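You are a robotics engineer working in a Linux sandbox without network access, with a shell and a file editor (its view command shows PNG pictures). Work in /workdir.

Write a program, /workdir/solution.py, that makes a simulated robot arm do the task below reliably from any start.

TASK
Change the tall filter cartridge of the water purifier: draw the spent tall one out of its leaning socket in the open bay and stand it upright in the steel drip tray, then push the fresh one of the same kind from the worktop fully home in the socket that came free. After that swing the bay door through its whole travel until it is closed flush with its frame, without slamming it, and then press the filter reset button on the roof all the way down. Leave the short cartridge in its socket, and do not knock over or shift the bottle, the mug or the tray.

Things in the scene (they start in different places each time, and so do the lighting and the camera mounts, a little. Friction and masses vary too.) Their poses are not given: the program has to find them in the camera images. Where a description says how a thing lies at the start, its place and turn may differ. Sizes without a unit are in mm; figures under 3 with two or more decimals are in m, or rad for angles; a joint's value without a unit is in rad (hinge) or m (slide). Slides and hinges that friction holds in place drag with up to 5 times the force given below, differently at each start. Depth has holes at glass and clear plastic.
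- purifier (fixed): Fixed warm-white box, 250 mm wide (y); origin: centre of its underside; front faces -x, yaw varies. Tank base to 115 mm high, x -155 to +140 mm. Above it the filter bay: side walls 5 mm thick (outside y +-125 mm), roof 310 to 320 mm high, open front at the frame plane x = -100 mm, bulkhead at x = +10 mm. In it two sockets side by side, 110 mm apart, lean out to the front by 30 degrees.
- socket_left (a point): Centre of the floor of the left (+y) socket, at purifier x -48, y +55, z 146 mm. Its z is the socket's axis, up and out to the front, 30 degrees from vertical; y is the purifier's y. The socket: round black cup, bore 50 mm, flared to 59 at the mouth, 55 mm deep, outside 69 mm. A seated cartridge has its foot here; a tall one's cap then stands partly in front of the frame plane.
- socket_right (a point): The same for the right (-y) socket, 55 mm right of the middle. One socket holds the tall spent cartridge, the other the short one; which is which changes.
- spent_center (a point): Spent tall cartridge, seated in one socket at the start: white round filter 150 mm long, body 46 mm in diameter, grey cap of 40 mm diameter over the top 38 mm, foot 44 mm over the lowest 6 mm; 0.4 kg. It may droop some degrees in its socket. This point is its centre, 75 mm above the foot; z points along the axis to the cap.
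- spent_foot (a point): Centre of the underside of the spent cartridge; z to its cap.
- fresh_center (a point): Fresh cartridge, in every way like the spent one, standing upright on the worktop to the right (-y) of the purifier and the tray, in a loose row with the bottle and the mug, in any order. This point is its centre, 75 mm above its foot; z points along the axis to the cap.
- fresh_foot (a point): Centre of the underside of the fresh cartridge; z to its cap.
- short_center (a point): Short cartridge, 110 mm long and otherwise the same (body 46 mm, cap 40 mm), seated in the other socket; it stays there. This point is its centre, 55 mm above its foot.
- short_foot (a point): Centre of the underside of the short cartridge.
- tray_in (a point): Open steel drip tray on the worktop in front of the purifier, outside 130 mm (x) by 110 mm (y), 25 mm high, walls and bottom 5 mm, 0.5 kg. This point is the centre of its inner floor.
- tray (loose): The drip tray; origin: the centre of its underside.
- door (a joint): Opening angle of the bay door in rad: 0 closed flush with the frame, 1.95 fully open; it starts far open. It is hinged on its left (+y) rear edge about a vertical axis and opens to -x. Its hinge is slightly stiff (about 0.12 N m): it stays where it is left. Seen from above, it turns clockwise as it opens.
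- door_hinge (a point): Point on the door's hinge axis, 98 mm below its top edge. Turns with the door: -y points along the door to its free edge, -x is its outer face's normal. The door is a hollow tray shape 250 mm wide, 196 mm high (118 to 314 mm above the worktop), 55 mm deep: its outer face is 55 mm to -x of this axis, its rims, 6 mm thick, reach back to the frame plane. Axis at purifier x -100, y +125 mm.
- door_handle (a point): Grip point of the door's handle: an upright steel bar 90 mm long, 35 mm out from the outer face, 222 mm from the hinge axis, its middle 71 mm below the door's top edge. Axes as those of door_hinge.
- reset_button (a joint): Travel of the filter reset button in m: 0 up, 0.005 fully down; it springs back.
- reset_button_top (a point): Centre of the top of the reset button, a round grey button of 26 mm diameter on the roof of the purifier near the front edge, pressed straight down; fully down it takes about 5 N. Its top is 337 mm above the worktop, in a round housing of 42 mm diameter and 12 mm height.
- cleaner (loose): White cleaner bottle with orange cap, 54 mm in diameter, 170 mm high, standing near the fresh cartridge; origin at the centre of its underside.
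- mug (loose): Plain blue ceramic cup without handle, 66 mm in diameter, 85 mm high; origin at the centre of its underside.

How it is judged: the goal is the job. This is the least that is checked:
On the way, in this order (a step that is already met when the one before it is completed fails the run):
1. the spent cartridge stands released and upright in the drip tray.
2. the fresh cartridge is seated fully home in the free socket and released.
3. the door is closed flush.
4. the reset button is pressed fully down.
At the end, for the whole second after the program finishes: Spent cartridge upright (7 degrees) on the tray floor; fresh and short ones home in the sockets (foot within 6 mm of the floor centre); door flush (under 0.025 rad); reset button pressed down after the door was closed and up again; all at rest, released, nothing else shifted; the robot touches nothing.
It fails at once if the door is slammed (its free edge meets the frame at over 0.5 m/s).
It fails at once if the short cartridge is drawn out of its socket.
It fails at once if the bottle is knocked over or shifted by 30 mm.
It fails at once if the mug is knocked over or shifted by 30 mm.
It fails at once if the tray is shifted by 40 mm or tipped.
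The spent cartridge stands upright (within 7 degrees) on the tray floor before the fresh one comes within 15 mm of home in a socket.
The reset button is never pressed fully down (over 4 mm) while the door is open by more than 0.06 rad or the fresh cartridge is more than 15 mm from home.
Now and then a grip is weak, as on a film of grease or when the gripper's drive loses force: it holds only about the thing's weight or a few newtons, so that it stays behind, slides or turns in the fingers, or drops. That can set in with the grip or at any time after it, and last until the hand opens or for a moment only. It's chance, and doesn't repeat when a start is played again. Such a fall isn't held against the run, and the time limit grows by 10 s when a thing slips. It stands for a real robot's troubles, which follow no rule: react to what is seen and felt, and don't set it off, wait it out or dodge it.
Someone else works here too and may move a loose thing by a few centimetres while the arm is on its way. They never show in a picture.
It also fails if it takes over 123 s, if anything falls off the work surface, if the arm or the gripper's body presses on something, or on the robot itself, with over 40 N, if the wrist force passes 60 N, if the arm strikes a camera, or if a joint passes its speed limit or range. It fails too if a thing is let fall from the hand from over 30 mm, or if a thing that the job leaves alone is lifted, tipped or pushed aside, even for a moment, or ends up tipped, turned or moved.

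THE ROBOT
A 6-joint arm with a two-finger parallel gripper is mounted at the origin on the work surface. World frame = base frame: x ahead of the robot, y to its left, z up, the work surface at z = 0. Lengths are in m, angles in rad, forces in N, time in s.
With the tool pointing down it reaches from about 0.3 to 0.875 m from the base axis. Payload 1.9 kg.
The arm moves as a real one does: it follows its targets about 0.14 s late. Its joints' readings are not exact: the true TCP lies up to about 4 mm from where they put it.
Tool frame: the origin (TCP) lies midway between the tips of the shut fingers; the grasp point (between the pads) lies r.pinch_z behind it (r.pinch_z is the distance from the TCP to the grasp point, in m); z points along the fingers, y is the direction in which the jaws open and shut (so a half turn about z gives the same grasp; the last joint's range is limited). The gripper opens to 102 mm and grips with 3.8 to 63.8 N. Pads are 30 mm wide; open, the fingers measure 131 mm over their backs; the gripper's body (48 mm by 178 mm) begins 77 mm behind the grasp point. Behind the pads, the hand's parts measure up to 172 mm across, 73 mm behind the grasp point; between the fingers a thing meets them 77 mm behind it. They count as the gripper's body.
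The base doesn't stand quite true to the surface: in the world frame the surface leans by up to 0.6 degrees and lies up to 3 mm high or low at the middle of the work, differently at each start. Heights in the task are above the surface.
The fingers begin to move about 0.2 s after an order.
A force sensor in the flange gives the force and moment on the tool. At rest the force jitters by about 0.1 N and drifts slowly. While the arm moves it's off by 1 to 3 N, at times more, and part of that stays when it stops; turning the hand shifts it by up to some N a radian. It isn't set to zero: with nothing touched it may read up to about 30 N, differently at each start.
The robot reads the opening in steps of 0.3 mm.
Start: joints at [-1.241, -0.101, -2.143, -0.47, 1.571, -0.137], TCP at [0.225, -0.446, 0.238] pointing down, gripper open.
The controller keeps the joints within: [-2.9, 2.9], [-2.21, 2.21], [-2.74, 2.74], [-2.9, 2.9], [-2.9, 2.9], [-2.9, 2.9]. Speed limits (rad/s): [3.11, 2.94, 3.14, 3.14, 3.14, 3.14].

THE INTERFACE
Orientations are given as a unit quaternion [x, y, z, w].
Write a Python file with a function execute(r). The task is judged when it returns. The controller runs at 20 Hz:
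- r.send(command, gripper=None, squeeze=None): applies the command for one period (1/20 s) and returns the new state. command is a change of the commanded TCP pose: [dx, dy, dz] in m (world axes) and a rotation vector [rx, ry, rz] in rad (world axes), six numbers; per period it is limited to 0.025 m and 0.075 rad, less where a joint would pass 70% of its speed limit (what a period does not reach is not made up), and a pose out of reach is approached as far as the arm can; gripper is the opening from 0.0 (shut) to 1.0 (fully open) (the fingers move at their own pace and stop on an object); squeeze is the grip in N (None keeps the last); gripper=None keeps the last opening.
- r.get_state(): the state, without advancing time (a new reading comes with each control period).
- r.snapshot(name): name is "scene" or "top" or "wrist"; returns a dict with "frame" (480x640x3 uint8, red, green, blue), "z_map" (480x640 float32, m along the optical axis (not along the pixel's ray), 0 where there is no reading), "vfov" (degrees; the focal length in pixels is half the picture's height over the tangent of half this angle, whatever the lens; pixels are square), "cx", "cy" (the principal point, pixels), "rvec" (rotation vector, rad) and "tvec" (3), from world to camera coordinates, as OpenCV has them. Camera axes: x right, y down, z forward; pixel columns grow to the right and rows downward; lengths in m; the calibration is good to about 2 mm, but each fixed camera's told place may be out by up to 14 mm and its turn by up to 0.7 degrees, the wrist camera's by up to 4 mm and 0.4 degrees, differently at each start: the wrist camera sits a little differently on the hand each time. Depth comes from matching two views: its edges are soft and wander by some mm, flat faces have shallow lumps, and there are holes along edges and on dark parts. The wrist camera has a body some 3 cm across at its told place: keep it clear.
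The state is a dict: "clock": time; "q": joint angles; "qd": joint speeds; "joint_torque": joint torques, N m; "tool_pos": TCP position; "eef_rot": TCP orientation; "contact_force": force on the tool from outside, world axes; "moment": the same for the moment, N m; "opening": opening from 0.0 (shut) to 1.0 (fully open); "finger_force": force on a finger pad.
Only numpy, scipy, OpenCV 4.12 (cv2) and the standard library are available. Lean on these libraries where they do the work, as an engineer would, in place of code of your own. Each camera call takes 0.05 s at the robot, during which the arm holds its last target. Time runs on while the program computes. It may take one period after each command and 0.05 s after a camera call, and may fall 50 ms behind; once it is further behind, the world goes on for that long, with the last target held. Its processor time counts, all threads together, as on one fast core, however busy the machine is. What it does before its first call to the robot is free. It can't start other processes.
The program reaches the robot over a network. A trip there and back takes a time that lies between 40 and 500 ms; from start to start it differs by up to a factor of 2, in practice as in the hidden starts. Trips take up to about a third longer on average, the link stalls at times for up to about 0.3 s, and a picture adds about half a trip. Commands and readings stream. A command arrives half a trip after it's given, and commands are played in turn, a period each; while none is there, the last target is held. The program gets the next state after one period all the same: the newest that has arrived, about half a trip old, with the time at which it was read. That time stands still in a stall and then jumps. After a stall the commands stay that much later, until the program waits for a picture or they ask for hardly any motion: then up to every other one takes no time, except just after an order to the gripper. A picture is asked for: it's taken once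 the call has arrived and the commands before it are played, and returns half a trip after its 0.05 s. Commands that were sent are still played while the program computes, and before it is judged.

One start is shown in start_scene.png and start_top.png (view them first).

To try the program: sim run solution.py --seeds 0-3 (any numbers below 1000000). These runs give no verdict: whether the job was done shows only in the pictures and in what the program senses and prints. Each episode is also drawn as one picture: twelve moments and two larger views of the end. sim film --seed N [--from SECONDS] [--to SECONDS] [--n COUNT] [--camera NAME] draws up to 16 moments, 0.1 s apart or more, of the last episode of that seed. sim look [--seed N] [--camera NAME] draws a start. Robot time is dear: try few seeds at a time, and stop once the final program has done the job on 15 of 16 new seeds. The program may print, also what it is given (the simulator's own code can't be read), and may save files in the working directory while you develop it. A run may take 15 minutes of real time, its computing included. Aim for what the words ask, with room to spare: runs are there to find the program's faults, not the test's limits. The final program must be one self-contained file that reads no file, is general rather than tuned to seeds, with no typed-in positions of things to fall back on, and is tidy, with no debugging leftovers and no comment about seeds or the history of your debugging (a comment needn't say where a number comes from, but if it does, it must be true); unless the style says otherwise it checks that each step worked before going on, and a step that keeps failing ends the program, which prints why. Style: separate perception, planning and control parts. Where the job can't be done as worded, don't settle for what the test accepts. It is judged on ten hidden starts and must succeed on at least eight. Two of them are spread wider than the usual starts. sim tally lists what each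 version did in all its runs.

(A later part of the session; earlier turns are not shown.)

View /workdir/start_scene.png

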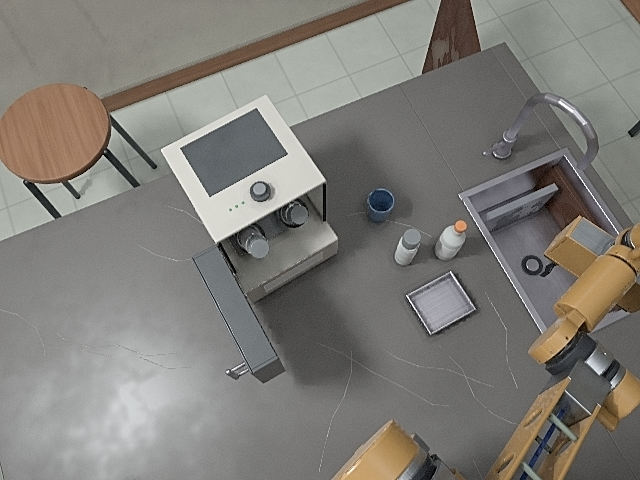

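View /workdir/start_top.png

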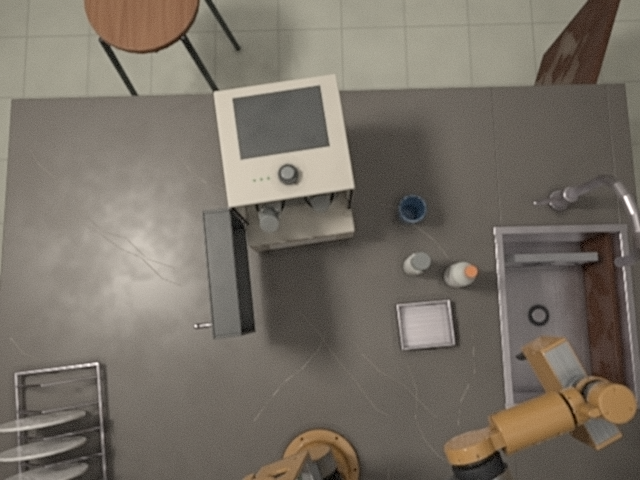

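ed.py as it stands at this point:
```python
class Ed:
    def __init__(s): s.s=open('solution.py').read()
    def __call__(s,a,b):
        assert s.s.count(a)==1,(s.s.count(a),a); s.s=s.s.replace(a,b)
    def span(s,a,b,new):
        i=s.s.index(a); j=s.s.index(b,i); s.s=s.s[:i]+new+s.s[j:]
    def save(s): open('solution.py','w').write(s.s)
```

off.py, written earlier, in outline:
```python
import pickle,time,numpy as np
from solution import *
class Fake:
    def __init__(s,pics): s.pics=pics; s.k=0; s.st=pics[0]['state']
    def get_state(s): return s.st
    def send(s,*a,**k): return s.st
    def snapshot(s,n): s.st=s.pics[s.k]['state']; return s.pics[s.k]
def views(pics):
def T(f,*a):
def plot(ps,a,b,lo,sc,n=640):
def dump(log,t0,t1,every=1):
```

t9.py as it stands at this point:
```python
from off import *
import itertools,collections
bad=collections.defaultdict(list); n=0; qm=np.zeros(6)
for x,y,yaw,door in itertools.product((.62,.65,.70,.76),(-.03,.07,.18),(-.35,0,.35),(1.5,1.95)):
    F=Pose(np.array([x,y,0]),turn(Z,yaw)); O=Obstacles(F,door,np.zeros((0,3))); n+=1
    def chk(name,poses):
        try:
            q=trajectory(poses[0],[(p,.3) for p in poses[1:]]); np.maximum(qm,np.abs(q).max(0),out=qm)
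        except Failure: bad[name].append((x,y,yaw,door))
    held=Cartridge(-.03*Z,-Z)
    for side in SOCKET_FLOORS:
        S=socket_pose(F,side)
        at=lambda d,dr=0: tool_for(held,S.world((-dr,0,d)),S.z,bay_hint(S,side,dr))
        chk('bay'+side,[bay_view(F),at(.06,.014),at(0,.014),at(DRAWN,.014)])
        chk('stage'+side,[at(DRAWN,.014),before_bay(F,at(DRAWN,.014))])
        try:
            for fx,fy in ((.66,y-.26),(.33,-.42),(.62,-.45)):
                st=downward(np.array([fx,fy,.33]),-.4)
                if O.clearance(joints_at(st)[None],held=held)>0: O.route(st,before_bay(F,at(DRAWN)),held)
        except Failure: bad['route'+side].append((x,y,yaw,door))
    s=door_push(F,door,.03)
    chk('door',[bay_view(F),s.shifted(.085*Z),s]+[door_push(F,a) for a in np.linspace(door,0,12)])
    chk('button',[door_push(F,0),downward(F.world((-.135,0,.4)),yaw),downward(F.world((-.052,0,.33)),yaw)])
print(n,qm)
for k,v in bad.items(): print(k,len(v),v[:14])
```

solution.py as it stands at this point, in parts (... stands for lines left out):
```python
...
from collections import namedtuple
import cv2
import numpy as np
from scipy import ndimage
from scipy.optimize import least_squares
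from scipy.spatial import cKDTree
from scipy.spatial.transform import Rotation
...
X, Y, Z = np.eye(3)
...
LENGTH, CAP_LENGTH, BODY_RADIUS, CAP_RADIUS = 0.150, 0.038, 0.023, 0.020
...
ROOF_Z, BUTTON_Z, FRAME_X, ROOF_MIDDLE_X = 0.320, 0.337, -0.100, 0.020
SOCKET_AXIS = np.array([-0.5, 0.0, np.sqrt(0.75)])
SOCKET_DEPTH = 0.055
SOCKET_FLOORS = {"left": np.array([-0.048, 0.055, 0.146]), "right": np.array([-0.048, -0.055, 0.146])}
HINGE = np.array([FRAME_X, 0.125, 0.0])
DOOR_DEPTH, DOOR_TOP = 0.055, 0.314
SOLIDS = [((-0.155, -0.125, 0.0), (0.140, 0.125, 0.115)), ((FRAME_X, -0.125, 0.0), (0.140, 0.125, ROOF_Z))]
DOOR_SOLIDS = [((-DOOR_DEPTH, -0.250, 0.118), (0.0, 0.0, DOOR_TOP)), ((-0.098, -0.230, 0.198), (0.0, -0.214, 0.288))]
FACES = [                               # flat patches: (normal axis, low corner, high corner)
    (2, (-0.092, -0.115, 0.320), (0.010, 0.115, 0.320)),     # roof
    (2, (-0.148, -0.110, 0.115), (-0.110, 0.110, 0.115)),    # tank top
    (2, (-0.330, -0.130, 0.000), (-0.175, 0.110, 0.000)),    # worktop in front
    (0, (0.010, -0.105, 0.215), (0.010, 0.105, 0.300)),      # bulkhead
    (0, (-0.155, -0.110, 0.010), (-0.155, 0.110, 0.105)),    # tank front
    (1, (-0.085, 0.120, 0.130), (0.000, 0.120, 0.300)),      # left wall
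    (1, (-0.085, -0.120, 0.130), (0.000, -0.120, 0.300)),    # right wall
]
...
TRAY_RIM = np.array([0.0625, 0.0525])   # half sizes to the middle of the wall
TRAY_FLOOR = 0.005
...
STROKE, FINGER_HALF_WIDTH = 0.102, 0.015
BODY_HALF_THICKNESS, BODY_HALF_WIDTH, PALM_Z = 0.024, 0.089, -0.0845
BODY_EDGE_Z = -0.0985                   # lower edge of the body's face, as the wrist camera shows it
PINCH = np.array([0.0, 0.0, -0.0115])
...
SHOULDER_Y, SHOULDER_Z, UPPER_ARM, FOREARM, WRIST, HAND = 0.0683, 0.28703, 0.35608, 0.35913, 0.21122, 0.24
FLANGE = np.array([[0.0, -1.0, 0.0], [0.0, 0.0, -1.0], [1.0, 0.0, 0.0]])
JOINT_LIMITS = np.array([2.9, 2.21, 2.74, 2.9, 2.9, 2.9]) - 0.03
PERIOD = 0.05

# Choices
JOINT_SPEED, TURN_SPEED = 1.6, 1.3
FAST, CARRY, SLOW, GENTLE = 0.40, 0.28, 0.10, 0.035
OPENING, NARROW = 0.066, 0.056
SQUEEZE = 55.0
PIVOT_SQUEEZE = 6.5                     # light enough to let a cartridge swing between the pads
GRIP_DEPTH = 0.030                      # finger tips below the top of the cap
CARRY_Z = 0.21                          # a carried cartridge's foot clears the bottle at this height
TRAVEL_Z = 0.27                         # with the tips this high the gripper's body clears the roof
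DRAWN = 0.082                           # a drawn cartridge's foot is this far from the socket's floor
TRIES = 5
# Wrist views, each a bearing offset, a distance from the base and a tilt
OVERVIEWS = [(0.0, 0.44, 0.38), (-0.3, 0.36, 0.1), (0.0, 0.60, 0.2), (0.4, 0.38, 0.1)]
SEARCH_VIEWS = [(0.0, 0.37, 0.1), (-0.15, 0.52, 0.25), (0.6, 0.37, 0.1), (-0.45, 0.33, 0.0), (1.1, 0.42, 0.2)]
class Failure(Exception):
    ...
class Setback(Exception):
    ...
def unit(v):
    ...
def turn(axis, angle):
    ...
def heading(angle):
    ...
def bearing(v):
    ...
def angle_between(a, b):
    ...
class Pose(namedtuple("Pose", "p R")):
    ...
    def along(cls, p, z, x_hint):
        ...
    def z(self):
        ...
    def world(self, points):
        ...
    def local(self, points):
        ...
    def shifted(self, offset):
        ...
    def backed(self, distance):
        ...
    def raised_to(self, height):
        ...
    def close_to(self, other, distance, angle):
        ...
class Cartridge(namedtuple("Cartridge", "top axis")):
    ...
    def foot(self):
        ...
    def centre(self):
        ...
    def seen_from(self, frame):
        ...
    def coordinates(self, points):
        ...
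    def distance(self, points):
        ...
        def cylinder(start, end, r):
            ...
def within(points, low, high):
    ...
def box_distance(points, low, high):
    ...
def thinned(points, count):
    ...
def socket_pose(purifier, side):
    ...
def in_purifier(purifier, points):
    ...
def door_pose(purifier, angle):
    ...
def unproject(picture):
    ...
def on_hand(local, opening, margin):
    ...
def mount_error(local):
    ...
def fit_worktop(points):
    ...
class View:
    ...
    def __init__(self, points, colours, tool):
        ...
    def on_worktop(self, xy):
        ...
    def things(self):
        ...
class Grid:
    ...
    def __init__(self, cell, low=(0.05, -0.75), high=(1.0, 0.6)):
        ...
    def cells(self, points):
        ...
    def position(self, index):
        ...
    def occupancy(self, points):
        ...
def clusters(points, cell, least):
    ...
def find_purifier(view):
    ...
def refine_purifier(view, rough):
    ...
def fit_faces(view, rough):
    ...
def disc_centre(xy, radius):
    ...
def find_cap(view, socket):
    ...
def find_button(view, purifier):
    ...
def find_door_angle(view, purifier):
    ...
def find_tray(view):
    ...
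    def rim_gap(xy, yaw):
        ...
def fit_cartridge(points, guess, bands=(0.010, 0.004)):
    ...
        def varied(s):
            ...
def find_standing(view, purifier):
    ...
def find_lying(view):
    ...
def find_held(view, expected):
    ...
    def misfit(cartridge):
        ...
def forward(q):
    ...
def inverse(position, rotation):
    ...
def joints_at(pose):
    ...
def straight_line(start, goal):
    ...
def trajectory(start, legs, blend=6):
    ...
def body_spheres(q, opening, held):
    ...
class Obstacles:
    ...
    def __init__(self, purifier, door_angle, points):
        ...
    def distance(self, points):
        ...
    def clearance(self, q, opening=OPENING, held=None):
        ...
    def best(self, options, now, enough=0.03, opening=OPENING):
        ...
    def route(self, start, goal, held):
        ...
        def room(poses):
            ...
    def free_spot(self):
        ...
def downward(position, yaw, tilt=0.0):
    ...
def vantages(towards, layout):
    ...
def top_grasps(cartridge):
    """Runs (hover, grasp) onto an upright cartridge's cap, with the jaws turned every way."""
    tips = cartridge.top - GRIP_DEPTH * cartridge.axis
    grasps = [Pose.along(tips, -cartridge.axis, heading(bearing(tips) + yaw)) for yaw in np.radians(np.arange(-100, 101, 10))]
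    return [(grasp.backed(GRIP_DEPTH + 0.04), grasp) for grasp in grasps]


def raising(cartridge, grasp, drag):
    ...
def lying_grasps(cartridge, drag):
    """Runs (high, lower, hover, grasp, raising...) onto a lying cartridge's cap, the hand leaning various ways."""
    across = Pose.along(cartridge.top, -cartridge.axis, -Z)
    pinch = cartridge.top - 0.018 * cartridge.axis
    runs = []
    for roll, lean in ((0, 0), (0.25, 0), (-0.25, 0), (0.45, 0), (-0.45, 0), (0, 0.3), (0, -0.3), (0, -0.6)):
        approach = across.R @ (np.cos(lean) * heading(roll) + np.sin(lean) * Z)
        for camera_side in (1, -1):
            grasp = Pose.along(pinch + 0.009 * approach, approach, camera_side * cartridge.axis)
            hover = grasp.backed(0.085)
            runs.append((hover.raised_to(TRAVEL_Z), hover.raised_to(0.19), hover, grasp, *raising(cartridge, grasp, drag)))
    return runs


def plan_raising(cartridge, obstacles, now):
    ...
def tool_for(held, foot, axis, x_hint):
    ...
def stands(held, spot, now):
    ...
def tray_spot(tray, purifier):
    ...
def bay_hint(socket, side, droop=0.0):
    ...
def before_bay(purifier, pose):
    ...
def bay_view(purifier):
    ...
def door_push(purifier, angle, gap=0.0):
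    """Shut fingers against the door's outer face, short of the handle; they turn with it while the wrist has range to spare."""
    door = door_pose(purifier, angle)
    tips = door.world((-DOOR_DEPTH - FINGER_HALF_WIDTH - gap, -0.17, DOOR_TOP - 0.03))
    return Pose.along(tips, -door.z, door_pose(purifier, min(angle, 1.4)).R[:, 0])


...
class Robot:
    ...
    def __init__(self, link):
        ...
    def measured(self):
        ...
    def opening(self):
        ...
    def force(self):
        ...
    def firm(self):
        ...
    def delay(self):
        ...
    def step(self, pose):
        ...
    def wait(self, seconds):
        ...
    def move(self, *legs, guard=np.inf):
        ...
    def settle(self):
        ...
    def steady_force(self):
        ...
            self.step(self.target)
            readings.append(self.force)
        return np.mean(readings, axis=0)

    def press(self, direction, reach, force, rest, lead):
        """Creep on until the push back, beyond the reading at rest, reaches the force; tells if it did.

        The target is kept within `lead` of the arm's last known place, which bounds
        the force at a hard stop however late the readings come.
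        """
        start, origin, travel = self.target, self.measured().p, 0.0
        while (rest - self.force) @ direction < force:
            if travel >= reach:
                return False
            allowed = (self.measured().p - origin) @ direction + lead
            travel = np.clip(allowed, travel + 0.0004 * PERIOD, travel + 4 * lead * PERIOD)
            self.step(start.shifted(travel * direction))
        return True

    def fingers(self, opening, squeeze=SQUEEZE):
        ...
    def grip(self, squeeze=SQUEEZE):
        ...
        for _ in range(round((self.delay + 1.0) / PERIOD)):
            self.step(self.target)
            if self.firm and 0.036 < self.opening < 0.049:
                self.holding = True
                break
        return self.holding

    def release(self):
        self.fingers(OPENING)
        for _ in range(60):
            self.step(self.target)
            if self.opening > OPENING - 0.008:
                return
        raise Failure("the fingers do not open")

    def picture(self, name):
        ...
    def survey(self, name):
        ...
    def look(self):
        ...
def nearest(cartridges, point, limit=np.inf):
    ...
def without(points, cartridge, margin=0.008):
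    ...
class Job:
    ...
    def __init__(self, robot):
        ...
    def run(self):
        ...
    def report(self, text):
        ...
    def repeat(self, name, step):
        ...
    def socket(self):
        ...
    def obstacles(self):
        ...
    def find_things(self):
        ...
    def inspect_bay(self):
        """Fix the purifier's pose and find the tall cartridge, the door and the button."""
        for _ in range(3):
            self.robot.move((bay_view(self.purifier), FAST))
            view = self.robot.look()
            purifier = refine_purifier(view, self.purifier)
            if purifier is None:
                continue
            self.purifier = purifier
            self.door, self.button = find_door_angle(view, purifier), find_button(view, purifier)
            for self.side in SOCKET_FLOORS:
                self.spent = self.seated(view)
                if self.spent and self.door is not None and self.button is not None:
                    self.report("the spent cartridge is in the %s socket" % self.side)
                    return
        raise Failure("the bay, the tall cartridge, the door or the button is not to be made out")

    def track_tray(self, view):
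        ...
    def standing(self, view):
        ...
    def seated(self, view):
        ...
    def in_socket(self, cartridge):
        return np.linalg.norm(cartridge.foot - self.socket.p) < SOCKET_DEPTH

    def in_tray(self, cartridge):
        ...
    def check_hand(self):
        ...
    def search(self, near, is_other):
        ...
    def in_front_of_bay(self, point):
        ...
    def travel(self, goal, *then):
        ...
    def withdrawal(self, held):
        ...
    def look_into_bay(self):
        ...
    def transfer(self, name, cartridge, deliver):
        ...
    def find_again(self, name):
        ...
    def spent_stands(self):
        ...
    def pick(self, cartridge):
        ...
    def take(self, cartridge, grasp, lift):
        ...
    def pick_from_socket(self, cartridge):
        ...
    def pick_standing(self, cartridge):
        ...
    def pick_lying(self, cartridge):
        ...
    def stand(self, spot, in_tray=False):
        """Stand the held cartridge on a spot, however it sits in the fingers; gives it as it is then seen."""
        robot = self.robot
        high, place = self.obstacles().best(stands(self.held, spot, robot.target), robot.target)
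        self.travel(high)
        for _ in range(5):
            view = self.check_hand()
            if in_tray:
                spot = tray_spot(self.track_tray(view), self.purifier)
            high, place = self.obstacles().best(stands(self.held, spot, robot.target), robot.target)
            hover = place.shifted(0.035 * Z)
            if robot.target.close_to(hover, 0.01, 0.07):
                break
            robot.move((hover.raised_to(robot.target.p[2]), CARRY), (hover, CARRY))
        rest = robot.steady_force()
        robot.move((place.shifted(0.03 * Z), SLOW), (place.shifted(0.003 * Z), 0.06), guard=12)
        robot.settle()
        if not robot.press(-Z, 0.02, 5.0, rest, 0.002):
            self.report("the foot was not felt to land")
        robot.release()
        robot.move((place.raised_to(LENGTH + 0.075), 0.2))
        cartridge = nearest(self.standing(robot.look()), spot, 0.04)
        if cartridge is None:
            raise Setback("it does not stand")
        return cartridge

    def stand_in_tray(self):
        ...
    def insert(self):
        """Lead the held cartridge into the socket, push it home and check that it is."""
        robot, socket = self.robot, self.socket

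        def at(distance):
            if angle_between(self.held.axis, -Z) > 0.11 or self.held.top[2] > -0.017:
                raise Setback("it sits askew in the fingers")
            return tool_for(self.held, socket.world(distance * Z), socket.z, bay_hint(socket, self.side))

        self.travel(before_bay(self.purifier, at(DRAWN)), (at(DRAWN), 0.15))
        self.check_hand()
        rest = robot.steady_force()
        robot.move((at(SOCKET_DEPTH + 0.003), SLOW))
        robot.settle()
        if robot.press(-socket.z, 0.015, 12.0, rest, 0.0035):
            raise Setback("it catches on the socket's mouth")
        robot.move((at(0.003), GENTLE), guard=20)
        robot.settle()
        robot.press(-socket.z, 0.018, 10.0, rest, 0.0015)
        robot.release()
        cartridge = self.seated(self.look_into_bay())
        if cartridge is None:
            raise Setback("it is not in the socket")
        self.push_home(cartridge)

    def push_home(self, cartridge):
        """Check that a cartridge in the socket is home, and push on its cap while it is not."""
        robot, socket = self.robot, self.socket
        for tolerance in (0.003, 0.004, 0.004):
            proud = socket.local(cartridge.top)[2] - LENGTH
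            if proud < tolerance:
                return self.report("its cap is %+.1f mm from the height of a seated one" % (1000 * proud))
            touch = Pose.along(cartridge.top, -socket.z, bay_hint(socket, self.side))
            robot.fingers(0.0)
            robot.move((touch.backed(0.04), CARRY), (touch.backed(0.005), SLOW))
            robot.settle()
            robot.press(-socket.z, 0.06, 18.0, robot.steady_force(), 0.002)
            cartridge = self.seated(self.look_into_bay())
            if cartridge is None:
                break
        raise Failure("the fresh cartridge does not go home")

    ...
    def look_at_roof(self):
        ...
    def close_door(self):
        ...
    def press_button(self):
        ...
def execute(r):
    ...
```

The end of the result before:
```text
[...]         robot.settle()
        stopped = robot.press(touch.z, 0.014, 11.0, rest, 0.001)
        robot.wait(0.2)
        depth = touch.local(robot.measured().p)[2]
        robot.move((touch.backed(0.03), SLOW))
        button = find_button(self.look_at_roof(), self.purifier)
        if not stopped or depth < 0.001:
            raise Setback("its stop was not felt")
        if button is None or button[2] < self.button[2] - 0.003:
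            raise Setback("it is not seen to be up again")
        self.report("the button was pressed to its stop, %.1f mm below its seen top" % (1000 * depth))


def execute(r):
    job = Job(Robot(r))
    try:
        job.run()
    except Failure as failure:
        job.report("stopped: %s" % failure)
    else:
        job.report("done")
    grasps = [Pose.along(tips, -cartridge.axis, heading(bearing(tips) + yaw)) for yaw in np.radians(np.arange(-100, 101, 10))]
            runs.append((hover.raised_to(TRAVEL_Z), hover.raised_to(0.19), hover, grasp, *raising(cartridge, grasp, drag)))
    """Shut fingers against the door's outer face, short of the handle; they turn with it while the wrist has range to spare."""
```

```bash
cd /workdir; python3 - <<'E'
from ed import Ed
e=Ed()
e("PIVOT_SQUEEZE = 6.5 ","EASY_SQUEEZE = 18.0                     # lets a cartridge that lands early slide back between the pads\nPIVOT_SQUEEZE = 6.5 ")
e('''    def release(self):''','''    def ease_grip(self):
        self.squeeze = EASY_SQUEEZE
        self.state = self.link.send(np.zeros(6), squeeze=EASY_SQUEEZE)

    def release(self):''')
e('''        rest = robot.steady_force()
        robot.move((place.shifted(0.03 * Z)''','''        robot.ease_grip()
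        rest = robot.steady_force()
        robot.move((place.shifted(0.03 * Z)''')
e('''        robot.move((at(0.003), GENTLE), guard=20)''','''        robot.ease_grip()
        robot.move((at(0.003), GENTLE), guard=20)''')
e("self.socket.p) < SOCKET_DEPTH","self.socket.p) < SOCKET_DEPTH + 0.015")
e('''            for self.side in SOCKET_FLOORS:
                self.spent''','''            for side in SOCKET_FLOORS:
                self.side = side
                self.spent''')
e('''socket" % self.side)''','''socket" % side)''')
e('''    grasps = [Pose.along(tips, -cartridge.axis, heading(bearing(tips) + yaw)) for yaw in np.radians(np.arange(-100, 101, 10))]''','''    yaws = bearing(tips) + np.radians(np.arange(-100, 101, 10))
    grasps = [Pose.along(tips, -cartridge.axis, heading(yaw)) for yaw in yaws]''')
e('''            runs.append((hover.raised_to(TRAVEL_Z), hover.raised_to(0.19), hover, grasp, *raising(cartridge, grasp, drag)))''','''            descent = (hover.raised_to(TRAVEL_Z), hover.raised_to(0.19), hover, grasp)
            runs.append((*descent, *raising(cartridge, grasp, drag)))''')
e("short of the handle; they turn with it while the wrist has range to spare.","short of the handle, turning with it over its last 1.4 rad.")
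e('''                return self.report("its cap is %+.1f mm from the height of a seated one" % (1000 * proud))
''','''                self.report("the fresh cartridge's cap is %+.1f mm from its seated height" % (1000 * proud))
                return
''')
e("The target is kept within `lead` of the arm's last known place, which bounds\n        the force at a hard stop however late the readings come.","The target runs only about `lead` ahead of the arm's last known place, which keeps\n        the force at a hard stop low although the readings come late.")
e.save()
E
cat > t11.py <<'E'
from off import *
import glob
for f in sorted(glob.glob('data/r_*')):
    log,pics=pickle.load(open(f,'rb'))
    if len(pics)<14: continue
    V=views(pics[:4]); F=refine_purifier(V[3],find_purifier(V[1]))
    for s,_,_ in log:
        if s['clock']>pics[-3]['state']['clock']+1.5 and s['opening']<.02 and s['finger_force']>.3:
            d=F.local(s['tool_pos'])-HINGE; a=np.arctan2(-d[0],-d[1])-np.arcsin(.07/np.hypot(*d[:2]))
            print(f,round(find_door_angle(V[3],F),3),round(a,3)); break
E
python3 t11.py; sed -n '1,/^# -* control/p' solution.py
```

```text
data/r_00216_11.pkl 1.728 1.749
data/r_00921_3.pkl 1.626 1.619
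data/r_01157_10.pkl 1.608 1.606
data/r_01157_20.pkl 1.612 1.624
data/r_01331_15.pkl 1.71 1.762
data/r_01331_5.pkl 1.71 1.76
data/r_02159_18.pkl 1.672 1.699
data/r_02159_7.pkl 1.68 1.699
data/r_02885_17.pkl 1.632 1.672
data/r_02885_6.pkl 1.632 1.679
data/r_02892_12.pkl 1.674 1.703
data/r_03475_2.pkl 1.752 1.764
data/r_03868_19.pkl 1.66 1.676
data/r_03868_9.pkl 1.652 1.682
data/r_04278_4.pkl 1.712 1.763
data/r_04983_16.pkl 1.83 1.863
data/r_04983_8.pkl 1.83 1.871
"""Change the tall filter cartridge of the water purifier, shut its door and press reset.

Parts: geometry, perception (pictures -> poses), planning (poses -> paths),
control (paths -> commands) and the job itself. Lengths are in m, angles in rad, forces in N.
"""
from collections import namedtuple

import cv2
import numpy as np
from scipy import ndimage
from scipy.optimize import least_squares
from scipy.spatial import cKDTree
from scipy.spatial.transform import Rotation

cv2.setNumThreads(1)

X, Y, Z = np.eye(3)

# Tall cartridge
LENGTH, CAP_LENGTH, BODY_RADIUS, CAP_RADIUS = 0.150, 0.038, 0.023, 0.020

# Purifier, in its own frame
ROOF_Z, BUTTON_Z, FRAME_X, ROOF_MIDDLE_X = 0.320, 0.337, -0.100, 0.020
SOCKET_AXIS = np.array([-0.5, 0.0, np.sqrt(0.75)])
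SOCKET_DEPTH = 0.055
SOCKET_FLOORS = {"left": np.array([-0.048, 0.055, 0.146]), "right": np.array([-0.048, -0.055, 0.146])}
HINGE = np.array([FRAME_X, 0.125, 0.0])
DOOR_DEPTH, DOOR_TOP = 0.055, 0.314
SOLIDS = [((-0.155, -0.125, 0.0), (0.140, 0.125, 0.115)), ((FRAME_X, -0.125, 0.0), (0.140, 0.125, ROOF_Z))]
DOOR_SOLIDS = [((-DOOR_DEPTH, -0.250, 0.118), (0.0, 0.0, DOOR_TOP)), ((-0.098, -0.230, 0.198), (0.0, -0.214, 0.288))]
FACES = [                               # flat patches: (normal axis, low corner, high corner)
    (2, (-0.092, -0.115, 0.320), (0.010, 0.115, 0.320)),     # roof
    (2, (-0.148, -0.110, 0.115), (-0.110, 0.110, 0.115)),    # tank top
    (2, (-0.330, -0.130, 0.000), (-0.175, 0.110, 0.000)),    # worktop in front
    (0, (0.010, -0.105, 0.215), (0.010, 0.105, 0.300)),      # bulkhead
    (0, (-0.155, -0.110, 0.010), (-0.155, 0.110, 0.105)),    # tank front
    (1, (-0.085, 0.120, 0.130), (0.000, 0.120, 0.300)),      # left wall
    (1, (-0.085, -0.120, 0.130), (0.000, -0.120, 0.300)),    # right wall
]

# Tray
TRAY_RIM = np.array([0.0625, 0.0525])   # half sizes to the middle of the wall
TRAY_FLOOR = 0.005

# Hand, in the tool frame
STROKE, FINGER_HALF_WIDTH = 0.102, 0.015
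BODY_HALF_THICKNESS, BODY_HALF_WIDTH, PALM_Z = 0.024, 0.089, -0.0845
BODY_EDGE_Z = -0.0985                   # lower edge of the body's face, as the wrist camera shows it
PINCH = np.array([0.0, 0.0, -0.0115])

# Arm; the link lengths are fitted to the robot's own joint and TCP readings
SHOULDER_Y, SHOULDER_Z, UPPER_ARM, FOREARM, WRIST, HAND = 0.0683, 0.28703, 0.35608, 0.35913, 0.21122, 0.24
FLANGE = np.array([[0.0, -1.0, 0.0], [0.0, 0.0, -1.0], [1.0, 0.0, 0.0]])
JOINT_LIMITS = np.array([2.9, 2.21, 2.74, 2.9, 2.9, 2.9]) - 0.03
PERIOD = 0.05

# Choices
JOINT_SPEED, TURN_SPEED = 1.6, 1.3
FAST, CARRY, SLOW, GENTLE = 0.40, 0.28, 0.10, 0.035
OPENING, NARROW = 0.066, 0.056
SQUEEZE = 55.0
EASY_SQUEEZE = 18.0                     # lets a cartridge that lands early slide back between the pads
PIVOT_SQUEEZE = 6.5                     # light enough to let a cartridge swing between the pads
GRIP_DEPTH = 0.030                      # finger tips below the top of the cap
CARRY_Z = 0.21                          # a carried cartridge's foot clears the bottle at this height
TRAVEL_Z = 0.27                         # with the tips this high the gripper's body clears the roof
DRAWN = 0.082                           # a drawn cartridge's foot is this far from the socket's floor
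TRIES = 5
# Wrist views, each a bearing offset, a distance from the base and a tilt
OVERVIEWS = [(0.0, 0.44, 0.38), (-0.3, 0.36, 0.1), (0.0, 0.60, 0.2), (0.4, 0.38, 0.1)]
SEARCH_VIEWS = [(0.0, 0.37, 0.1), (-0.15, 0.52, 0.25), (0.6, 0.37, 0.1), (-0.45, 0.33, 0.0), (1.1, 0.42, 0.2)]


class Failure(Exception):
    """The job cannot go on."""


class Setback(Exception):
    """A try went wrong in a way that another try may mend."""


# ---------------------------------------------------------------- geometry

def unit(v):
    return v / np.linalg.norm(v)


def turn(axis, angle):
    return Rotation.from_rotvec(np.multiply.outer(angle, axis)).as_matrix()


def heading(angle):
    return np.array([np.cos(angle), np.sin(angle), 0.0])


def bearing(v):
    return np.arctan2(v[1], v[0])


def angle_between(a, b):
    return np.arccos(np.clip(unit(a) @ unit(b), -1.0, 1.0))


class Pose(namedtuple("Pose", "p R")):
    """A frame: its origin and a matrix whose columns are its axes."""

    @classmethod
    def along(cls, p, z, x_hint):
        z = unit(z)
        y = unit(np.cross(z, x_hint))
        return cls(np.asarray(p, float), np.column_stack([np.cross(y, z), y, z]))

    @property
    def z(self):
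        return self.R[:, 2]

    def world(self, points):
        return np.asarray(points) @ self.R.T + self.p

    def local(self, points):
        return (points - self.p) @ self.R

    def shifted(self, offset):
        return Pose(self.p + offset, self.R)

    def backed(self, distance):
        return self.shifted(-distance * self.z)

    def raised_to(self, height):
        return self.shifted(max(height - self.p[2], 0.0) * Z)

    def close_to(self, other, distance, angle):
        return (np.linalg.norm(self.p - other.p) < distance
                and Rotation.from_matrix(self.R.T @ other.R).magnitude() < angle)


class Cartridge(namedtuple("Cartridge", "top axis")):
    """A tall cartridge: the centre of its cap's top and the direction from foot to cap."""

    @property
    def foot(self):
        return self.top - LENGTH * self.axis

    @property
    def centre(self):
        return self.top - LENGTH / 2 * self.axis

    def seen_from(self, frame):
        return Cartridge(frame.local(self.top), self.axis @ frame.R)

    def coordinates(self, points):
        """Depth below the top and distance from the axis."""
        offset = self.top - points
        depth = offset @ self.axis
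        return depth, np.linalg.norm(offset - depth[:, None] * self.axis, axis=1)

    def distance(self, points):
        """Signed distance from the surface."""
        depth, radius = self.coordinates(points)

        def cylinder(start, end, r):
            a, b = np.maximum(start - depth, depth - end), radius - r
            return np.minimum(np.maximum(a, b), 0) + np.hypot(np.maximum(a, 0), np.maximum(b, 0))

        return np.minimum(cylinder(0, LENGTH, CAP_RADIUS), cylinder(CAP_LENGTH, LENGTH, BODY_RADIUS))


def within(points, low, high):
    return ((points > low) & (points < high)).all(axis=1)


def box_distance(points, low, high):
    return np.linalg.norm(points - np.clip(points, low, high), axis=-1)


def thinned(points, count):
    return points[::len(points) // count + 1]


def socket_pose(purifier, side):
    return Pose.along(purifier.world(SOCKET_FLOORS[side]), purifier.R @ SOCKET_AXIS, purifier.R[:, 0])


def in_purifier(purifier, points):
    return within(purifier.local(points), (-0.165, -0.135, -0.1), (0.15, 0.135, 0.4))


def door_pose(purifier, angle):
    return Pose(purifier.world(HINGE), purifier.R @ turn(Z, -angle))


# -------------------------------------------------------------- perception

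def unproject(picture):
    """Camera pose, and the world points and colours of the pixels away from depth edges."""
    depth = picture["z_map"]
    focal = depth.shape[0] / 2 / np.tan(np.radians(picture["vfov"]) / 2)
    jump = cv2.morphologyEx(depth, cv2.MORPH_GRADIENT, np.ones((3, 3), np.uint8))
    v, u = (2 * index for index in np.nonzero((jump < 0.05 * depth)[::2, ::2]))
    z = depth[v, u]
    rotation = Rotation.from_rotvec(picture["rvec"]).as_matrix().T
    camera = Pose(-rotation @ picture["tvec"], rotation)
    rays = np.column_stack([(u - picture["cx"]) / focal * z, (v - picture["cy"]) / focal * z, z])
    return camera, camera.world(rays), picture["frame"][v, u]


def on_hand(local, opening, margin):
    """Which points, given in the tool frame, lie on the gripper."""
    x, y, z = np.abs(local[:, 0]), np.abs(local[:, 1]), local[:, 2]
    body = (z < PALM_Z + 0.008 + margin) & (x < BODY_HALF_THICKNESS + margin) & (y < BODY_HALF_WIDTH + margin)
    fingers = ((z < margin) & (x < FINGER_HALF_WIDTH + margin)
               & (y > opening / 2 - margin) & (y < opening / 2 + 0.018 + margin))
    return (body | fingers) & (z > -HAND)


def mount_error(local):
    """Shift, in the tool frame, that puts the open hand as the wrist camera sees it where it is."""
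    face = local[within(local, (0.012, -0.04, -0.116), (0.036, 0.04, -0.103)), 0]
    pads = local[within(local, (-0.009, -0.058, -0.026), (0.008, 0.058, -0.012)), 1]
    left, right = pads[pads > 0.044], pads[pads < -0.044]
    if min(len(face), len(left), len(right)) < 8:
        return np.zeros(3)
    shift = np.array([BODY_HALF_THICKNESS - np.median(face), -(np.median(left) + np.median(right)) / 2, 0.0])
    lower_face = local[within(local + shift, (0.018, -0.02, -0.11), (0.03, 0.02, -0.09)), 2]
    return shift + (BODY_EDGE_Z - np.percentile(lower_face, 95)) * Z


def fit_worktop(points):
    """The worktop as a frame over the base, z up."""
    sample = thinned(points[np.abs(points[:, 2]) < 0.035], 3000)
    if len(sample) < 200:
        return Pose(np.zeros(3), np.eye(3))
    design = np.column_stack([sample[:, :2], np.ones(len(sample))])
    plane = np.array([0.0, 0.0, np.median(sample[:, 2])])
    for band in (0.015, 0.008, 0.005, 0.003):
        near = np.abs(design @ plane - sample[:, 2]) < band
        plane = np.linalg.lstsq(design[near], sample[near, 2], rcond=None)[0]
    return Pose.along(plane[2] * Z, np.array([-plane[0], -plane[1], 1.0]), X)


class View:
    """One picture as a point cloud, without the hand."""

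    def __init__(self, points, colours, tool):
        self.points, self.colours, self.tool = points, colours, tool
        self.worktop = fit_worktop(points)
        self.height = (points - self.worktop.p) @ self.worktop.z

    def on_worktop(self, xy):
        """The point of the worktop at the given x and y."""
        normal = self.worktop.z
        return np.array([xy[0], xy[1], self.worktop.p[2] - normal[:2] @ xy[:2] / normal[2]])

    def things(self):
        """What rises from the worktop, one point to a 5 mm cube."""
        points = self.points[self.height > 0.012]
        points = points[~within(self.tool.local(points), (-0.04, -0.1, -HAND), (0.04, 0.1, 0.01))]
        cubes = np.floor(points / 0.005).astype(np.int64) @ (1 << 40, 1 << 20, 1)
        return points[np.unique(cubes, return_index=True)[1]]


class Grid:
    """A top-down raster of the arm's reach."""

    def __init__(self, cell, low=(0.05, -0.75), high=(1.0, 0.6)):
        self.cell, self.low = cell, np.asarray(low)
        self.shape = tuple(np.ceil((np.asarray(high) - self.low) / cell).astype(int))

    def cells(self, points):
        index = np.floor((points[:, :2] - self.low) / self.cell).astype(int)
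        return tuple(np.clip(index, 0, np.array(self.shape) - 1).T)

    def position(self, index):
        return self.low + (np.asarray(index) + 0.5) * self.cell

    def occupancy(self, points):
        image = np.zeros(self.shape, np.uint8)
        image[self.cells(points)] = 1
        image[[0, -1]] = image[:, [0, -1]] = 0
        return image


def clusters(points, cell, least):
    """Groups of points that hang together seen from above, the largest first."""
    grid = Grid(cell)
    labels = ndimage.label(grid.occupancy(points), np.ones((3, 3)))[0][grid.cells(points)]
    sizes = np.bincount(labels, minlength=1)
    return [points[labels == k] for k in np.argsort(-sizes) if k and sizes[k] >= least]


def find_purifier(view):
    """Rough pose of the purifier from its roof, as a fixed camera sees it."""
    grid = Grid(0.005)
    level = grid.occupancy(view.points[np.abs(view.height - ROOF_Z) < 0.025])
    level = cv2.morphologyEx(level, cv2.MORPH_CLOSE, np.ones((3, 3), np.uint8))
    level = ndimage.binary_fill_holes(level).astype(np.uint8)
    level = cv2.morphologyEx(level, cv2.MORPH_OPEN, cv2.getStructuringElement(cv2.MORPH_ELLIPSE, (21, 21)))
    labels, count = ndimage.label(level)
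    for k in range(1, count + 1):
        outline = grid.position(np.argwhere(labels == k)).astype(np.float32)
        centre, size, degrees = cv2.minAreaRect(outline)
        if 0.21 < min(size) and max(size) < 0.29:
            yaw = np.radians((degrees + 45) % 90 - 45)
            return Pose(np.array([*centre, 0.0]) - ROOF_MIDDLE_X * heading(yaw), turn(Z, yaw))
    return None


def refine_purifier(view, rough):
    """Exact pose of the purifier from a wrist view of the open bay, sought about the rough one."""
    for offset in (0 * X, Y, -Y, X, -X, X + Y, X - Y, Y - X, -X - Y):
        pose = fit_faces(view, rough.shifted(0.025 * offset))
        if pose is not None:
            return pose
    return None


def fit_faces(view, rough):
    """Fit the purifier's flat faces to the points; None if they do not fit."""
    points = thinned(view.points[within(rough.local(view.points), (-0.36, -0.17, -0.04), (0.05, 0.17, 0.36))], 15000)
    normals = np.eye(3)
    pose = rough
    for band in (0.03, 0.02, 0.01, 0.005, 0.003):
        local = pose.local(points)
        rows, gaps, support = [], [], np.zeros(3)
        for axis, low, high in FACES:
            normal = normals[axis]
            patch = thinned(local[within(local, low - band * normal, high + band * normal)], 300)
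            gap = low[axis] - patch[:, axis]
            if len(patch):
                flat = np.abs(gap - np.median(gap)) < max(0.003, band / 3)
                patch, gap = patch[flat], gap[flat]
            rows.append(np.hstack([np.tile(normal, (len(patch), 1)), np.cross(patch, normal)]))
            gaps.append(gap)
            support[axis] += len(patch)
        if support.min() < 15:
            return None
        rows, gaps = np.vstack(rows), np.concatenate(gaps)
        step = least_squares(lambda s: rows @ s - gaps, np.zeros(6), jac=lambda s: rows.copy(),
                             loss="soft_l1", f_scale=0.001, max_nfev=15).x
        rotation = pose.R @ Rotation.from_rotvec(-step[3:]).as_matrix()
        pose = Pose(pose.p - rotation @ step[:3], rotation)
    return pose if np.median(np.abs(rows @ step - gaps)) < 0.0015 else None


def disc_centre(xy, radius):
    """Centre of a disc of known radius from points that fill it, or None if they don't."""
    if len(xy) < 20:
        return None
    xy = xy[np.linalg.norm(xy - np.median(xy, axis=0), axis=1) < 1.4 * radius]
    if len(xy) < 20:
        return None
    (centre, size, _) = cv2.minAreaRect(xy.astype(np.float32))
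    return np.array(centre) if min(size) > 1.4 * radius else None


def find_cap(view, socket):
    """Top of the cap of what stands in a socket, in the socket's frame; None if it is empty."""
< truncated lines 375-473 >
...uint8))
    low = view.points[view.height > 0.028]
    found = []
    for group in clusters(low[tall[grid.cells(low)] == 0], 0.005, 80)[:5]:
        middle = group.mean(axis=0)
        axis = np.linalg.svd(thinned(group, 500) - middle, full_matrices=False)[2][0]
        ends = np.percentile((group - middle) @ axis, (0.5, 99.5))
        if not 0.09 < np.ptp(ends) < 0.19 or abs(axis[2]) > 0.6:
            continue
        middle = middle + ends.mean() * axis - 0.8 * BODY_RADIUS * Z
        fits = [fit_cartridge(group, Cartridge(middle + LENGTH / 2 * way, way), (0.015, 0.006, 0.004))
                for way in (axis, -axis)]
        cartridge, support = min(fits, key=lambda fit: np.minimum(np.abs(fit[0].distance(group)), 0.004).sum())
        if support > 0.6 * len(group):
            found.append(cartridge)
    return found


def find_held(view, expected):
    """The cartridge between the fingers, in the tool frame; None if there is none."""
    local = view.tool.local(view.points)
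    local = local[within(local, (-0.16, -0.027, PALM_Z), (0.16, 0.027, 0.16))]
    sample = thinned(local[np.linalg.norm(local - PINCH, axis=1) < 0.048], 300)
    if len(sample) < 60:
        return None

    def misfit(cartridge):
        return np.minimum(np.abs(cartridge.distance(sample)), 0.006).mean()

    if misfit(expected) > 0.0015:
        reach = (expected.top - PINCH) @ expected.axis
        expected = min((Cartridge(PINCH + x * X + (reach + slide) * axis, axis)
                        for axis in -turn(Y, np.radians(np.arange(-84, 85, 7))) @ Z
                        for slide in np.arange(-0.028, 0.015, 0.007) for x in (-0.006, 0.0, 0.006)), key=misfit)
    held, support = fit_cartridge(local, expected)
    depth, off_axis = held.coordinates(PINCH[None])
    return held if support > 200 and -0.015 < depth[0] < 0.05 and off_axis[0] < 0.022 else None


# ---------------------------------------------------------------- planning

def forward(q):
    """TCP positions and orientations for rows of joint angles."""
    pitch = np.cumsum(q[:, 1:4] * (1, -1, 1), axis=1)
    links = np.array([UPPER_ARM, FOREARM, WRIST])
    wrist = np.column_stack([np.sin(pitch) @ links, np.full(len(q), SHOULDER_Y), SHOULDER_Z + np.cos(pitch) @ links])
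    base = turn(Z, q[:, 0])
    rotation = base @ Rotation.from_euler("YZY", np.column_stack([pitch[:, 2], q[:, 4], -q[:, 5]])).as_matrix() @ FLANGE
    return np.einsum("nij,nj->ni", base, wrist) + HAND * rotation[:, :, 2], rotation


def inverse(position, rotation):
    """Joint angles, elbow up, for rows of TCP poses; NaN where there are none within the limits."""
    wrist = position - HAND * rotation[:, :, 2]
    radial = np.sqrt(np.maximum(wrist[:, 0] ** 2 + wrist[:, 1] ** 2 - SHOULDER_Y ** 2, 0))
    q1 = np.arctan2(wrist[:, 1], wrist[:, 0]) - np.arctan2(SHOULDER_Y, radial)
    pitch, q5, roll = Rotation.from_matrix(turn(Z, -q1) @ rotation @ FLANGE.T).as_euler("YZY").T
    pitch = (pitch + np.pi / 2) % (2 * np.pi) - np.pi / 2
    u, v = radial - WRIST * np.sin(pitch), wrist[:, 2] - SHOULDER_Z - WRIST * np.cos(pitch)
    cosine = (u * u + v * v - UPPER_ARM ** 2 - FOREARM ** 2) / (2 * UPPER_ARM * FOREARM)
    bend = np.arccos(np.clip(cosine, -1, 1))
    q2 = np.arctan2(u, v) - np.arctan2(FOREARM * np.sin(bend), UPPER_ARM + FOREARM * np.cos(bend))
    q = np.column_stack([q1, q2, -bend, pitch - q2 - bend, q5, -roll])
    q[(cosine > 0.985) | (np.abs(q) > JOINT_LIMITS).any(axis=1) | (np.sin(q5) < 0.3) | (np.abs(q[:, 3]) > 2.2)] = np.nan
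    return q


def joints_at(pose):
    return inverse(pose.p[None], pose.R[None])[0]


def straight_line(start, goal):
    """Joint angles along a straight TCP line on which the last joint stays within its range."""
    spins = np.array([joints_at(start)[5], joints_at(goal)[5]])
    if np.isnan(spins).any():
        return np.full((2, 6), np.nan)
    share = np.linspace(0, 1, 16)
    first, last = start.R @ turn(Z, -spins[0]), goal.R @ turn(Z, -spins[1])
    swing = turn(Rotation.from_matrix(last @ first.T).as_rotvec(), share)
    rotation = swing @ first @ turn(Z, np.interp(share, (0, 1), spins))
    return inverse(start.p + share[:, None] * (goal.p - start.p), rotation)


def trajectory(start, legs, blend=6):
    """Joint targets, one a period, through (pose, speed) legs with rounded corners."""
    path, times = [joints_at(start)[None]], [[0.0]]
    for goal, speed in legs:
        q = straight_line(start, goal)
        if np.isnan(q).any():
            raise Failure("the arm cannot reach %s" % np.round(goal.p, 3))
        position, rotation = forward(q)
        turns = Rotation.from_matrix(rotation[1:] @ rotation[:-1].transpose(0, 2, 1)).magnitude()
        times.append(np.max([np.linalg.norm(np.diff(position, axis=0), axis=1) / speed, turns / TURN_SPEED,
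                             np.abs(np.diff(q, axis=0)).max(axis=1) / JOINT_SPEED], axis=0) + 1e-6)
        path.append(q[1:])
        start = goal
    path, times = np.vstack(path), np.cumsum(np.concatenate(times))
    ticks = np.arange(1 - blend // 2, np.ceil(times[-1] / PERIOD) + blend // 2 + 1) * PERIOD
    samples = np.column_stack([np.interp(ticks, times, joint) for joint in path.T])
    return ndimage.uniform_filter1d(samples, blend | 1, axis=0, mode="nearest")


def body_spheres(q, opening, held):
    """Centres (a set for each row of joint angles) and radii of spheres that stand for the arm and its load."""
    spheres = [(x, side * (opening / 2 + 0.007), z, 0.010)
               for x in (-0.006, 0.006) for side in (-1, 1) for z in (-0.009, -0.028, -0.048, -0.068)]
    spheres += [(0, y, z, 0.030) for y in np.linspace(-0.066, 0.066, 5) for z in (-0.11, -0.14)]
    spheres += [(0.074, 0, -0.171, 0.025), (0, 0, -0.19, 0.045), (0, 0, -HAND, 0.055), (0, 0, -0.28, 0.05)]
    if held is not None:
        spheres += [(*(held.top - depth * held.axis), BODY_RADIUS) for depth in np.linspace(0.01, 0.14, 6)]
    spheres = np.array(spheres)
    position, rotation = forward(q)
    centres = position[:, None] + spheres[:, :3] @ rotation.transpose(0, 2, 1)
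    wrist = position - HAND * rotation[:, :, 2]
    base = turn(Z, q[:, 0])
    link = (base @ turn(Y, q[:, 1:4] @ (1, -1, 1)))[:, :, 2]
    joint = wrist - WRIST * link
    links = np.stack([wrist - 0.07 * link, wrist - 0.14 * link, joint, joint - SHOULDER_Y * base[:, :, 1]], axis=1)
    return np.concatenate([centres, links], axis=1), np.append(spheres[:, 3], (0.05, 0.05, 0.06, 0.06))


class Obstacles:
    """The worktop, the robot's base, the purifier and its door as solids, and all else as points."""

    def __init__(self, purifier, door_angle, points):
        self.purifier = purifier
        self.solids = ([(Pose(np.zeros(3), np.eye(3)), (-0.07, -0.07, 0.0), (0.07, 0.07, 0.35))]
                       + [(purifier, *box) for box in SOLIDS]
                       + [(door_pose(purifier, door_angle), *box) for box in DOOR_SOLIDS])
        self.tree = cKDTree(points[~in_purifier(purifier, points)])

    def distance(self, points):
        gaps = [box_distance(frame.local(points), low, high) for frame, low, high in self.solids]
        return np.min(gaps + [self.tree.query(points, distance_upper_bound=0.15)[0]], axis=0)

    def clearance(self, q, opening=OPENING, held=None):
        """Least gap to the arm along a path; -1 for a path the arm cannot follow."""
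        if np.isnan(q).any():
            return -1.0
        centres, radii = body_spheres(q, opening, held)
        return (np.minimum(self.distance(centres), centres[..., 2] + 0.01) - radii).min()

    def best(self, options, now, enough=0.03, opening=OPENING):
        """Of the options, each a run of poses, the one with room enough and the least turning."""
        q = inverse(np.array([pose.p for run in options for pose in run]),
                    np.array([pose.R for run in options for pose in run])).reshape(len(options), -1, 6)
        room = np.array([self.clearance(run, opening) for run in q])
        if room.max() < 0:
            raise Failure("no room for the hand at %s" % np.round(options[0][-1].p, 3))
        swing = Rotation.from_matrix([now.R.T @ run[0].R for run in options]).magnitude()
        spin = np.nan_to_num(np.abs(q[:, 0, 5] - joints_at(now)[5]))
        score = np.where(room < 0, -1.0, np.minimum(room, enough) - 0.1 * enough * (swing + 0.4 * spin))
        return options[score.argmax()]

    def route(self, start, goal, held):
        """Poses from start to goal: straight, round the purifier's corner, or over the top."""
        def room(poses):
            lines = [straight_line(a, b) for a, b in zip([start] + poses, poses)]
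            return self.clearance(np.vstack(lines), held=held)

        corner = self.purifier.world((-0.21, -0.21, max(start.p[2], goal.p[2])))
        high = ROOF_Z + 0.06 + (0.0 if held is None else LENGTH - GRIP_DEPTH)
        level = downward(np.append((start.p + goal.p)[:2] / 2, high), bearing(start.p + goal.p))
        routes = [[goal], [Pose(corner, start.R), goal], [Pose(corner, goal.R), goal],
                  [start.raised_to(high), goal.raised_to(high), goal],
                  [start.raised_to(high), level, goal.raised_to(high), goal]]
        ends = self.clearance(np.array([joints_at(start), joints_at(goal)]), held=held)
        for poses in routes:
            if room(poses) > min(ends - 0.004, 0.02):
                return poses
        raise Failure("no free way to %s" % np.round(goal.p, 3))

    def free_spot(self):
        """A clear place on the worktop in front of the purifier."""
        spots = self.purifier.world([(x, y, 0.0) for x in np.arange(-0.36, -0.22, 0.02)
                                     for y in np.arange(-0.3, 0.07, 0.02)])
        spots = spots[np.linalg.norm(spots, axis=1) > 0.36]
        room = np.min([self.distance(spots + height * Z) for height in (0.02, LENGTH)], axis=0)
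        return spots[room.argmax()]


def downward(position, yaw, tilt=0.0):
    """Tool pose pointing down, the camera's side toward the yaw, the fingers tilted that way."""
    return Pose.along(position, np.sin(tilt) * heading(yaw) - np.cos(tilt) * Z, heading(yaw))


def vantages(towards, layout):
    """Tool poses from which the wrist camera covers the worktop about a bearing."""
    return [downward(radius * heading(towards + offset) + 0.39 * Z, towards + offset, tilt)
            for offset, radius, tilt in layout]


def top_grasps(cartridge):
    """Runs (hover, grasp) onto an upright cartridge's cap, with the jaws turned every way."""
    tips = cartridge.top - GRIP_DEPTH * cartridge.axis
    yaws = bearing(tips) + np.radians(np.arange(-100, 101, 10))
    grasps = [Pose.along(tips, -cartridge.axis, heading(yaw)) for yaw in yaws]
    return [(grasp.backed(GRIP_DEPTH + 0.04), grasp) for grasp in grasps]


def raising(cartridge, grasp, drag):
    """Tool poses that swing a lying cartridge, pinched by its cap, up about the edge of its foot.

    The foot is drawn along by the share `drag` of the way to where the cap lay.
    """
    frame = Pose.along(cartridge.foot, cartridge.axis, -Z)
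    edge = frame.world(BODY_RADIUS * X)
    arm = grasp.world(PINCH) - edge
    upright = Pose.along(grasp.p, -Z, np.cross(grasp.R[:, 1], -Z))
    shares = np.linspace(0, 1, 7)[1:]
    pinches = edge + turn(-frame.R[:, 1], shares * angle_between(cartridge.axis, Z)) @ arm + np.outer(shares, 0.003 * Z)
    pinches[:, :2] += drag * (grasp.world(PINCH) - pinches)[:, :2]
    rotations = turn(Rotation.from_matrix(upright.R @ grasp.R.T).as_rotvec(), shares ** 2 / 2) @ grasp.R
    return [Pose(pinch - rotation @ PINCH, rotation) for pinch, rotation in zip(pinches, rotations)]


def lying_grasps(cartridge, drag):
    """Runs (high, lower, hover, grasp, raising...) onto a lying cartridge's cap, the hand leaning various ways."""
    across = Pose.along(cartridge.top, -cartridge.axis, -Z)
    pinch = cartridge.top - 0.018 * cartridge.axis
    runs = []
    for roll, lean in ((0, 0), (0.25, 0), (-0.25, 0), (0.45, 0), (-0.45, 0), (0, 0.3), (0, -0.3), (0, -0.6)):
        approach = across.R @ (np.cos(lean) * heading(roll) + np.sin(lean) * Z)
        for camera_side in (1, -1):
            grasp = Pose.along(pinch + 0.009 * approach, approach, camera_side * cartridge.axis)
            hover = grasp.backed(0.085)
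            descent = (hover.raised_to(TRAVEL_Z), hover.raised_to(0.19), hover, grasp)
            runs.append((*descent, *raising(cartridge, grasp, drag)))
    return runs


def plan_raising(cartridge, obstacles, now):
    """The best run for raising a lying cartridge, dragging its foot no more than need be."""
    for drag in (0.0, 0.45):
        try:
            return obstacles.best(lying_grasps(cartridge, drag), now, 0.012, NARROW)
        except Failure:
            continue
    return obstacles.best(lying_grasps(cartridge, 0.9), now, 0.012, NARROW)


def tool_for(held, foot, axis, x_hint):
    """Tool pose that brings a held cartridge (given in the tool frame) to a place and direction."""
    in_hand = Pose.along(held.foot, -held.axis, X)
    rotation = Pose.along(foot, -axis, x_hint).R @ in_hand.R.T
    return Pose(foot - rotation @ in_hand.p, rotation)


def stands(held, spot, now):
    """Runs (high, down) that stand a held cartridge on a spot, with the hand turned every way."""
    facing = bearing(now.R @ Pose.along(held.foot, -held.axis, X).R[:, 0])
    places = [tool_for(held, spot, Z, heading(facing + yaw)) for yaw in np.radians(np.arange(-180, 180, 20))]
    return [(place.shifted((CARRY_Z - spot[2]) * Z), place) for place in places]


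def tray_spot(tray, purifier):
    """Where in the tray to stand the cartridge: in its middle, unless the door would sweep that."""
    away = (tray - purifier.world(HINGE)) * (1, 1, 0)
    return tray + np.clip(0.295 - np.linalg.norm(away), 0.0, 0.018) * unit(away)


def bay_hint(socket, side, droop=0.0):
    """Tool x at a socket. At the left one the hand is twisted to lift its end over the door;
    a drooping cap brings it nearer to the door and leaves more room under the roof to twist in."""
    return socket.R @ heading(-0.26 - 10.0 * np.clip(droop, 0.0, 0.014) if side == "left" else 0.0)


def before_bay(purifier, pose):
    """A pose on a socket's axis, moved forward until a drawn cartridge is clear of the frame."""
    return pose.shifted(purifier.R @ (-0.068, 0.0, 0.02))


def bay_view(purifier):
    return downward(purifier.world((-0.225, 0.0, 0.365)), bearing(purifier.R[:, 0]), 0.56)


def door_push(purifier, angle, gap=0.0):
    """Shut fingers against the door's outer face, short of the handle, turning with it over its last 1.4 rad."""
    door = door_pose(purifier, angle)
    tips = door.world((-DOOR_DEPTH - FINGER_HALF_WIDTH - gap, -0.17, DOOR_TOP - 0.03))
    return Pose.along(tips, -door.z, door_pose(purifier, min(angle, 1.4)).R[:, 0])


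# ----------------------------------------------------------------- control
```

```bash
cd /workdir; sim run solution.py --seeds 100-105
```

```text
seed 100: ran (57.03 s, 0.38 s of it while the program computed)
  peaks (forces smoothed over 0.04 s; joint_speed as a share of its limit): {'wrist_N': 30.41, 'joint_speed': 0.5}
  printed:
      4.6 s  the spent cartridge is in the left socket
     17.5 s  the spent cartridge is in place
     37.0 s  the fresh cartridge's cap is +0.1 mm from its seated height
     37.0 s  the fresh cartridge is in place
     47.6 s  the door is shut (-0.004 rad)
     55.6 s  the button was pressed to its stop, 5.3 mm below its seen top
     55.6 s  done
seed 101: ran (55.62 s, 0.39 s of it while the program computed)
  peaks (forces smoothed over 0.04 s; joint_speed as a share of its limit): {'wrist_N': 22.13, 'joint_speed': 0.51}
  printed:
      4.4 s  the spent cartridge is in the left socket
     17.3 s  the spent cartridge is in place
     35.0 s  the fresh cartridge's cap is -0.1 mm from its seated height
     35.0 s  the fresh cartridge is in place
     46.2 s  the door is shut (-0.002 rad)
     54.2 s  the button was pressed to its stop, 5.3 mm below its seen top
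     54.2 s  done
seed 102: ran (63.93 s, 0.44 s of it while the program computed)
  peaks (forces smoothed over 0.04 s; joint_speed as a share of its limit): {'wrist_N': 22.87, 'joint_speed': 0.51}; upsets: ['fresh was moved 26 mm at 14.1 s']
  printed:
      5.2 s  the spent cartridge is in the left socket
     18.4 s  the spent cartridge is in place
     41.0 s  the fresh cartridge's cap is -0.2 mm from its seated height
     41.0 s  the fresh cartridge is in place
     53.9 s  the door is shut (-0.004 rad)
     62.4 s  the button was pressed to its stop, 4.0 mm below its seen top
     62.4 s  done
seed 103: ran (67.03 s, 0.44 s of it while the program computed)
  peaks (forces smoothed over 0.04 s; joint_speed as a share of its limit): {'wrist_N': 20.38, 'joint_speed': 0.51}; upsets: ['fresh was moved 18 mm at 13.3 s']
  printed:
      5.3 s  the spent cartridge is in the right socket
     19.6 s  the spent cartridge is in place
     41.9 s  the fresh cartridge's cap is +0.5 mm from its seated height
     41.9 s  the fresh cartridge is in place
     56.0 s  the door is shut (-0.004 rad)
     65.6 s  the button was pressed to its stop, 4.8 mm below its seen top
     65.6 s  done
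seed 104: ran (55.68 s, 0.33 s of it while the program computed)
  peaks (forces smoothed over 0.04 s; joint_speed as a share of its limit): {'wrist_N': 27.02, 'joint_speed': 0.5}
  printed:
      4.5 s  the spent cartridge is in the right socket
     17.0 s  the spent cartridge is in place
     35.4 s  the fresh cartridge's cap is +0.4 mm from its seated height
     35.4 s  the fresh cartridge is in place
     46.2 s  the door is shut (-0.002 rad)
     54.3 s  the button was pressed to its stop, 5.1 mm below its seen top
     54.3 s  done
seed 105: ran (58.98 s, 0.38 s of it while the program computed)
  peaks (forces smoothed over 0.04 s; joint_speed as a share of its limit): {'wrist_N': 23.57, 'joint_speed': 0.51}; upsets: ['fresh was moved 29 mm at 19.3 s']
  printed:
      4.8 s  the spent cartridge is in the right socket
     17.8 s  the spent cartridge is in place
     38.0 s  the fresh cartridge's cap is +0.2 mm from its seated height
     38.0 s  the fresh cartridge is in place
     49.5 s  the door is shut (-0.004 rad)
     57.6 s  the button was pressed to its stop, 4.6 mm below its seen top
     57.6 s  done
seed 100 drawn, picture: /workdir/pics/film_32_100.png
seed 101 drawn, picture: /workdir/pics/film_32_101.png
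seed 102 drawn, picture: /workdir/pics/film_32_102.png
seed 103 drawn, picture: /workdir/pics/film_32_103.png
seed 104 drawn, picture: /workdir/pics/film_32_104.png
seed 105 drawn, picture: /workdir/pics/film_32_105.png
6 run
```

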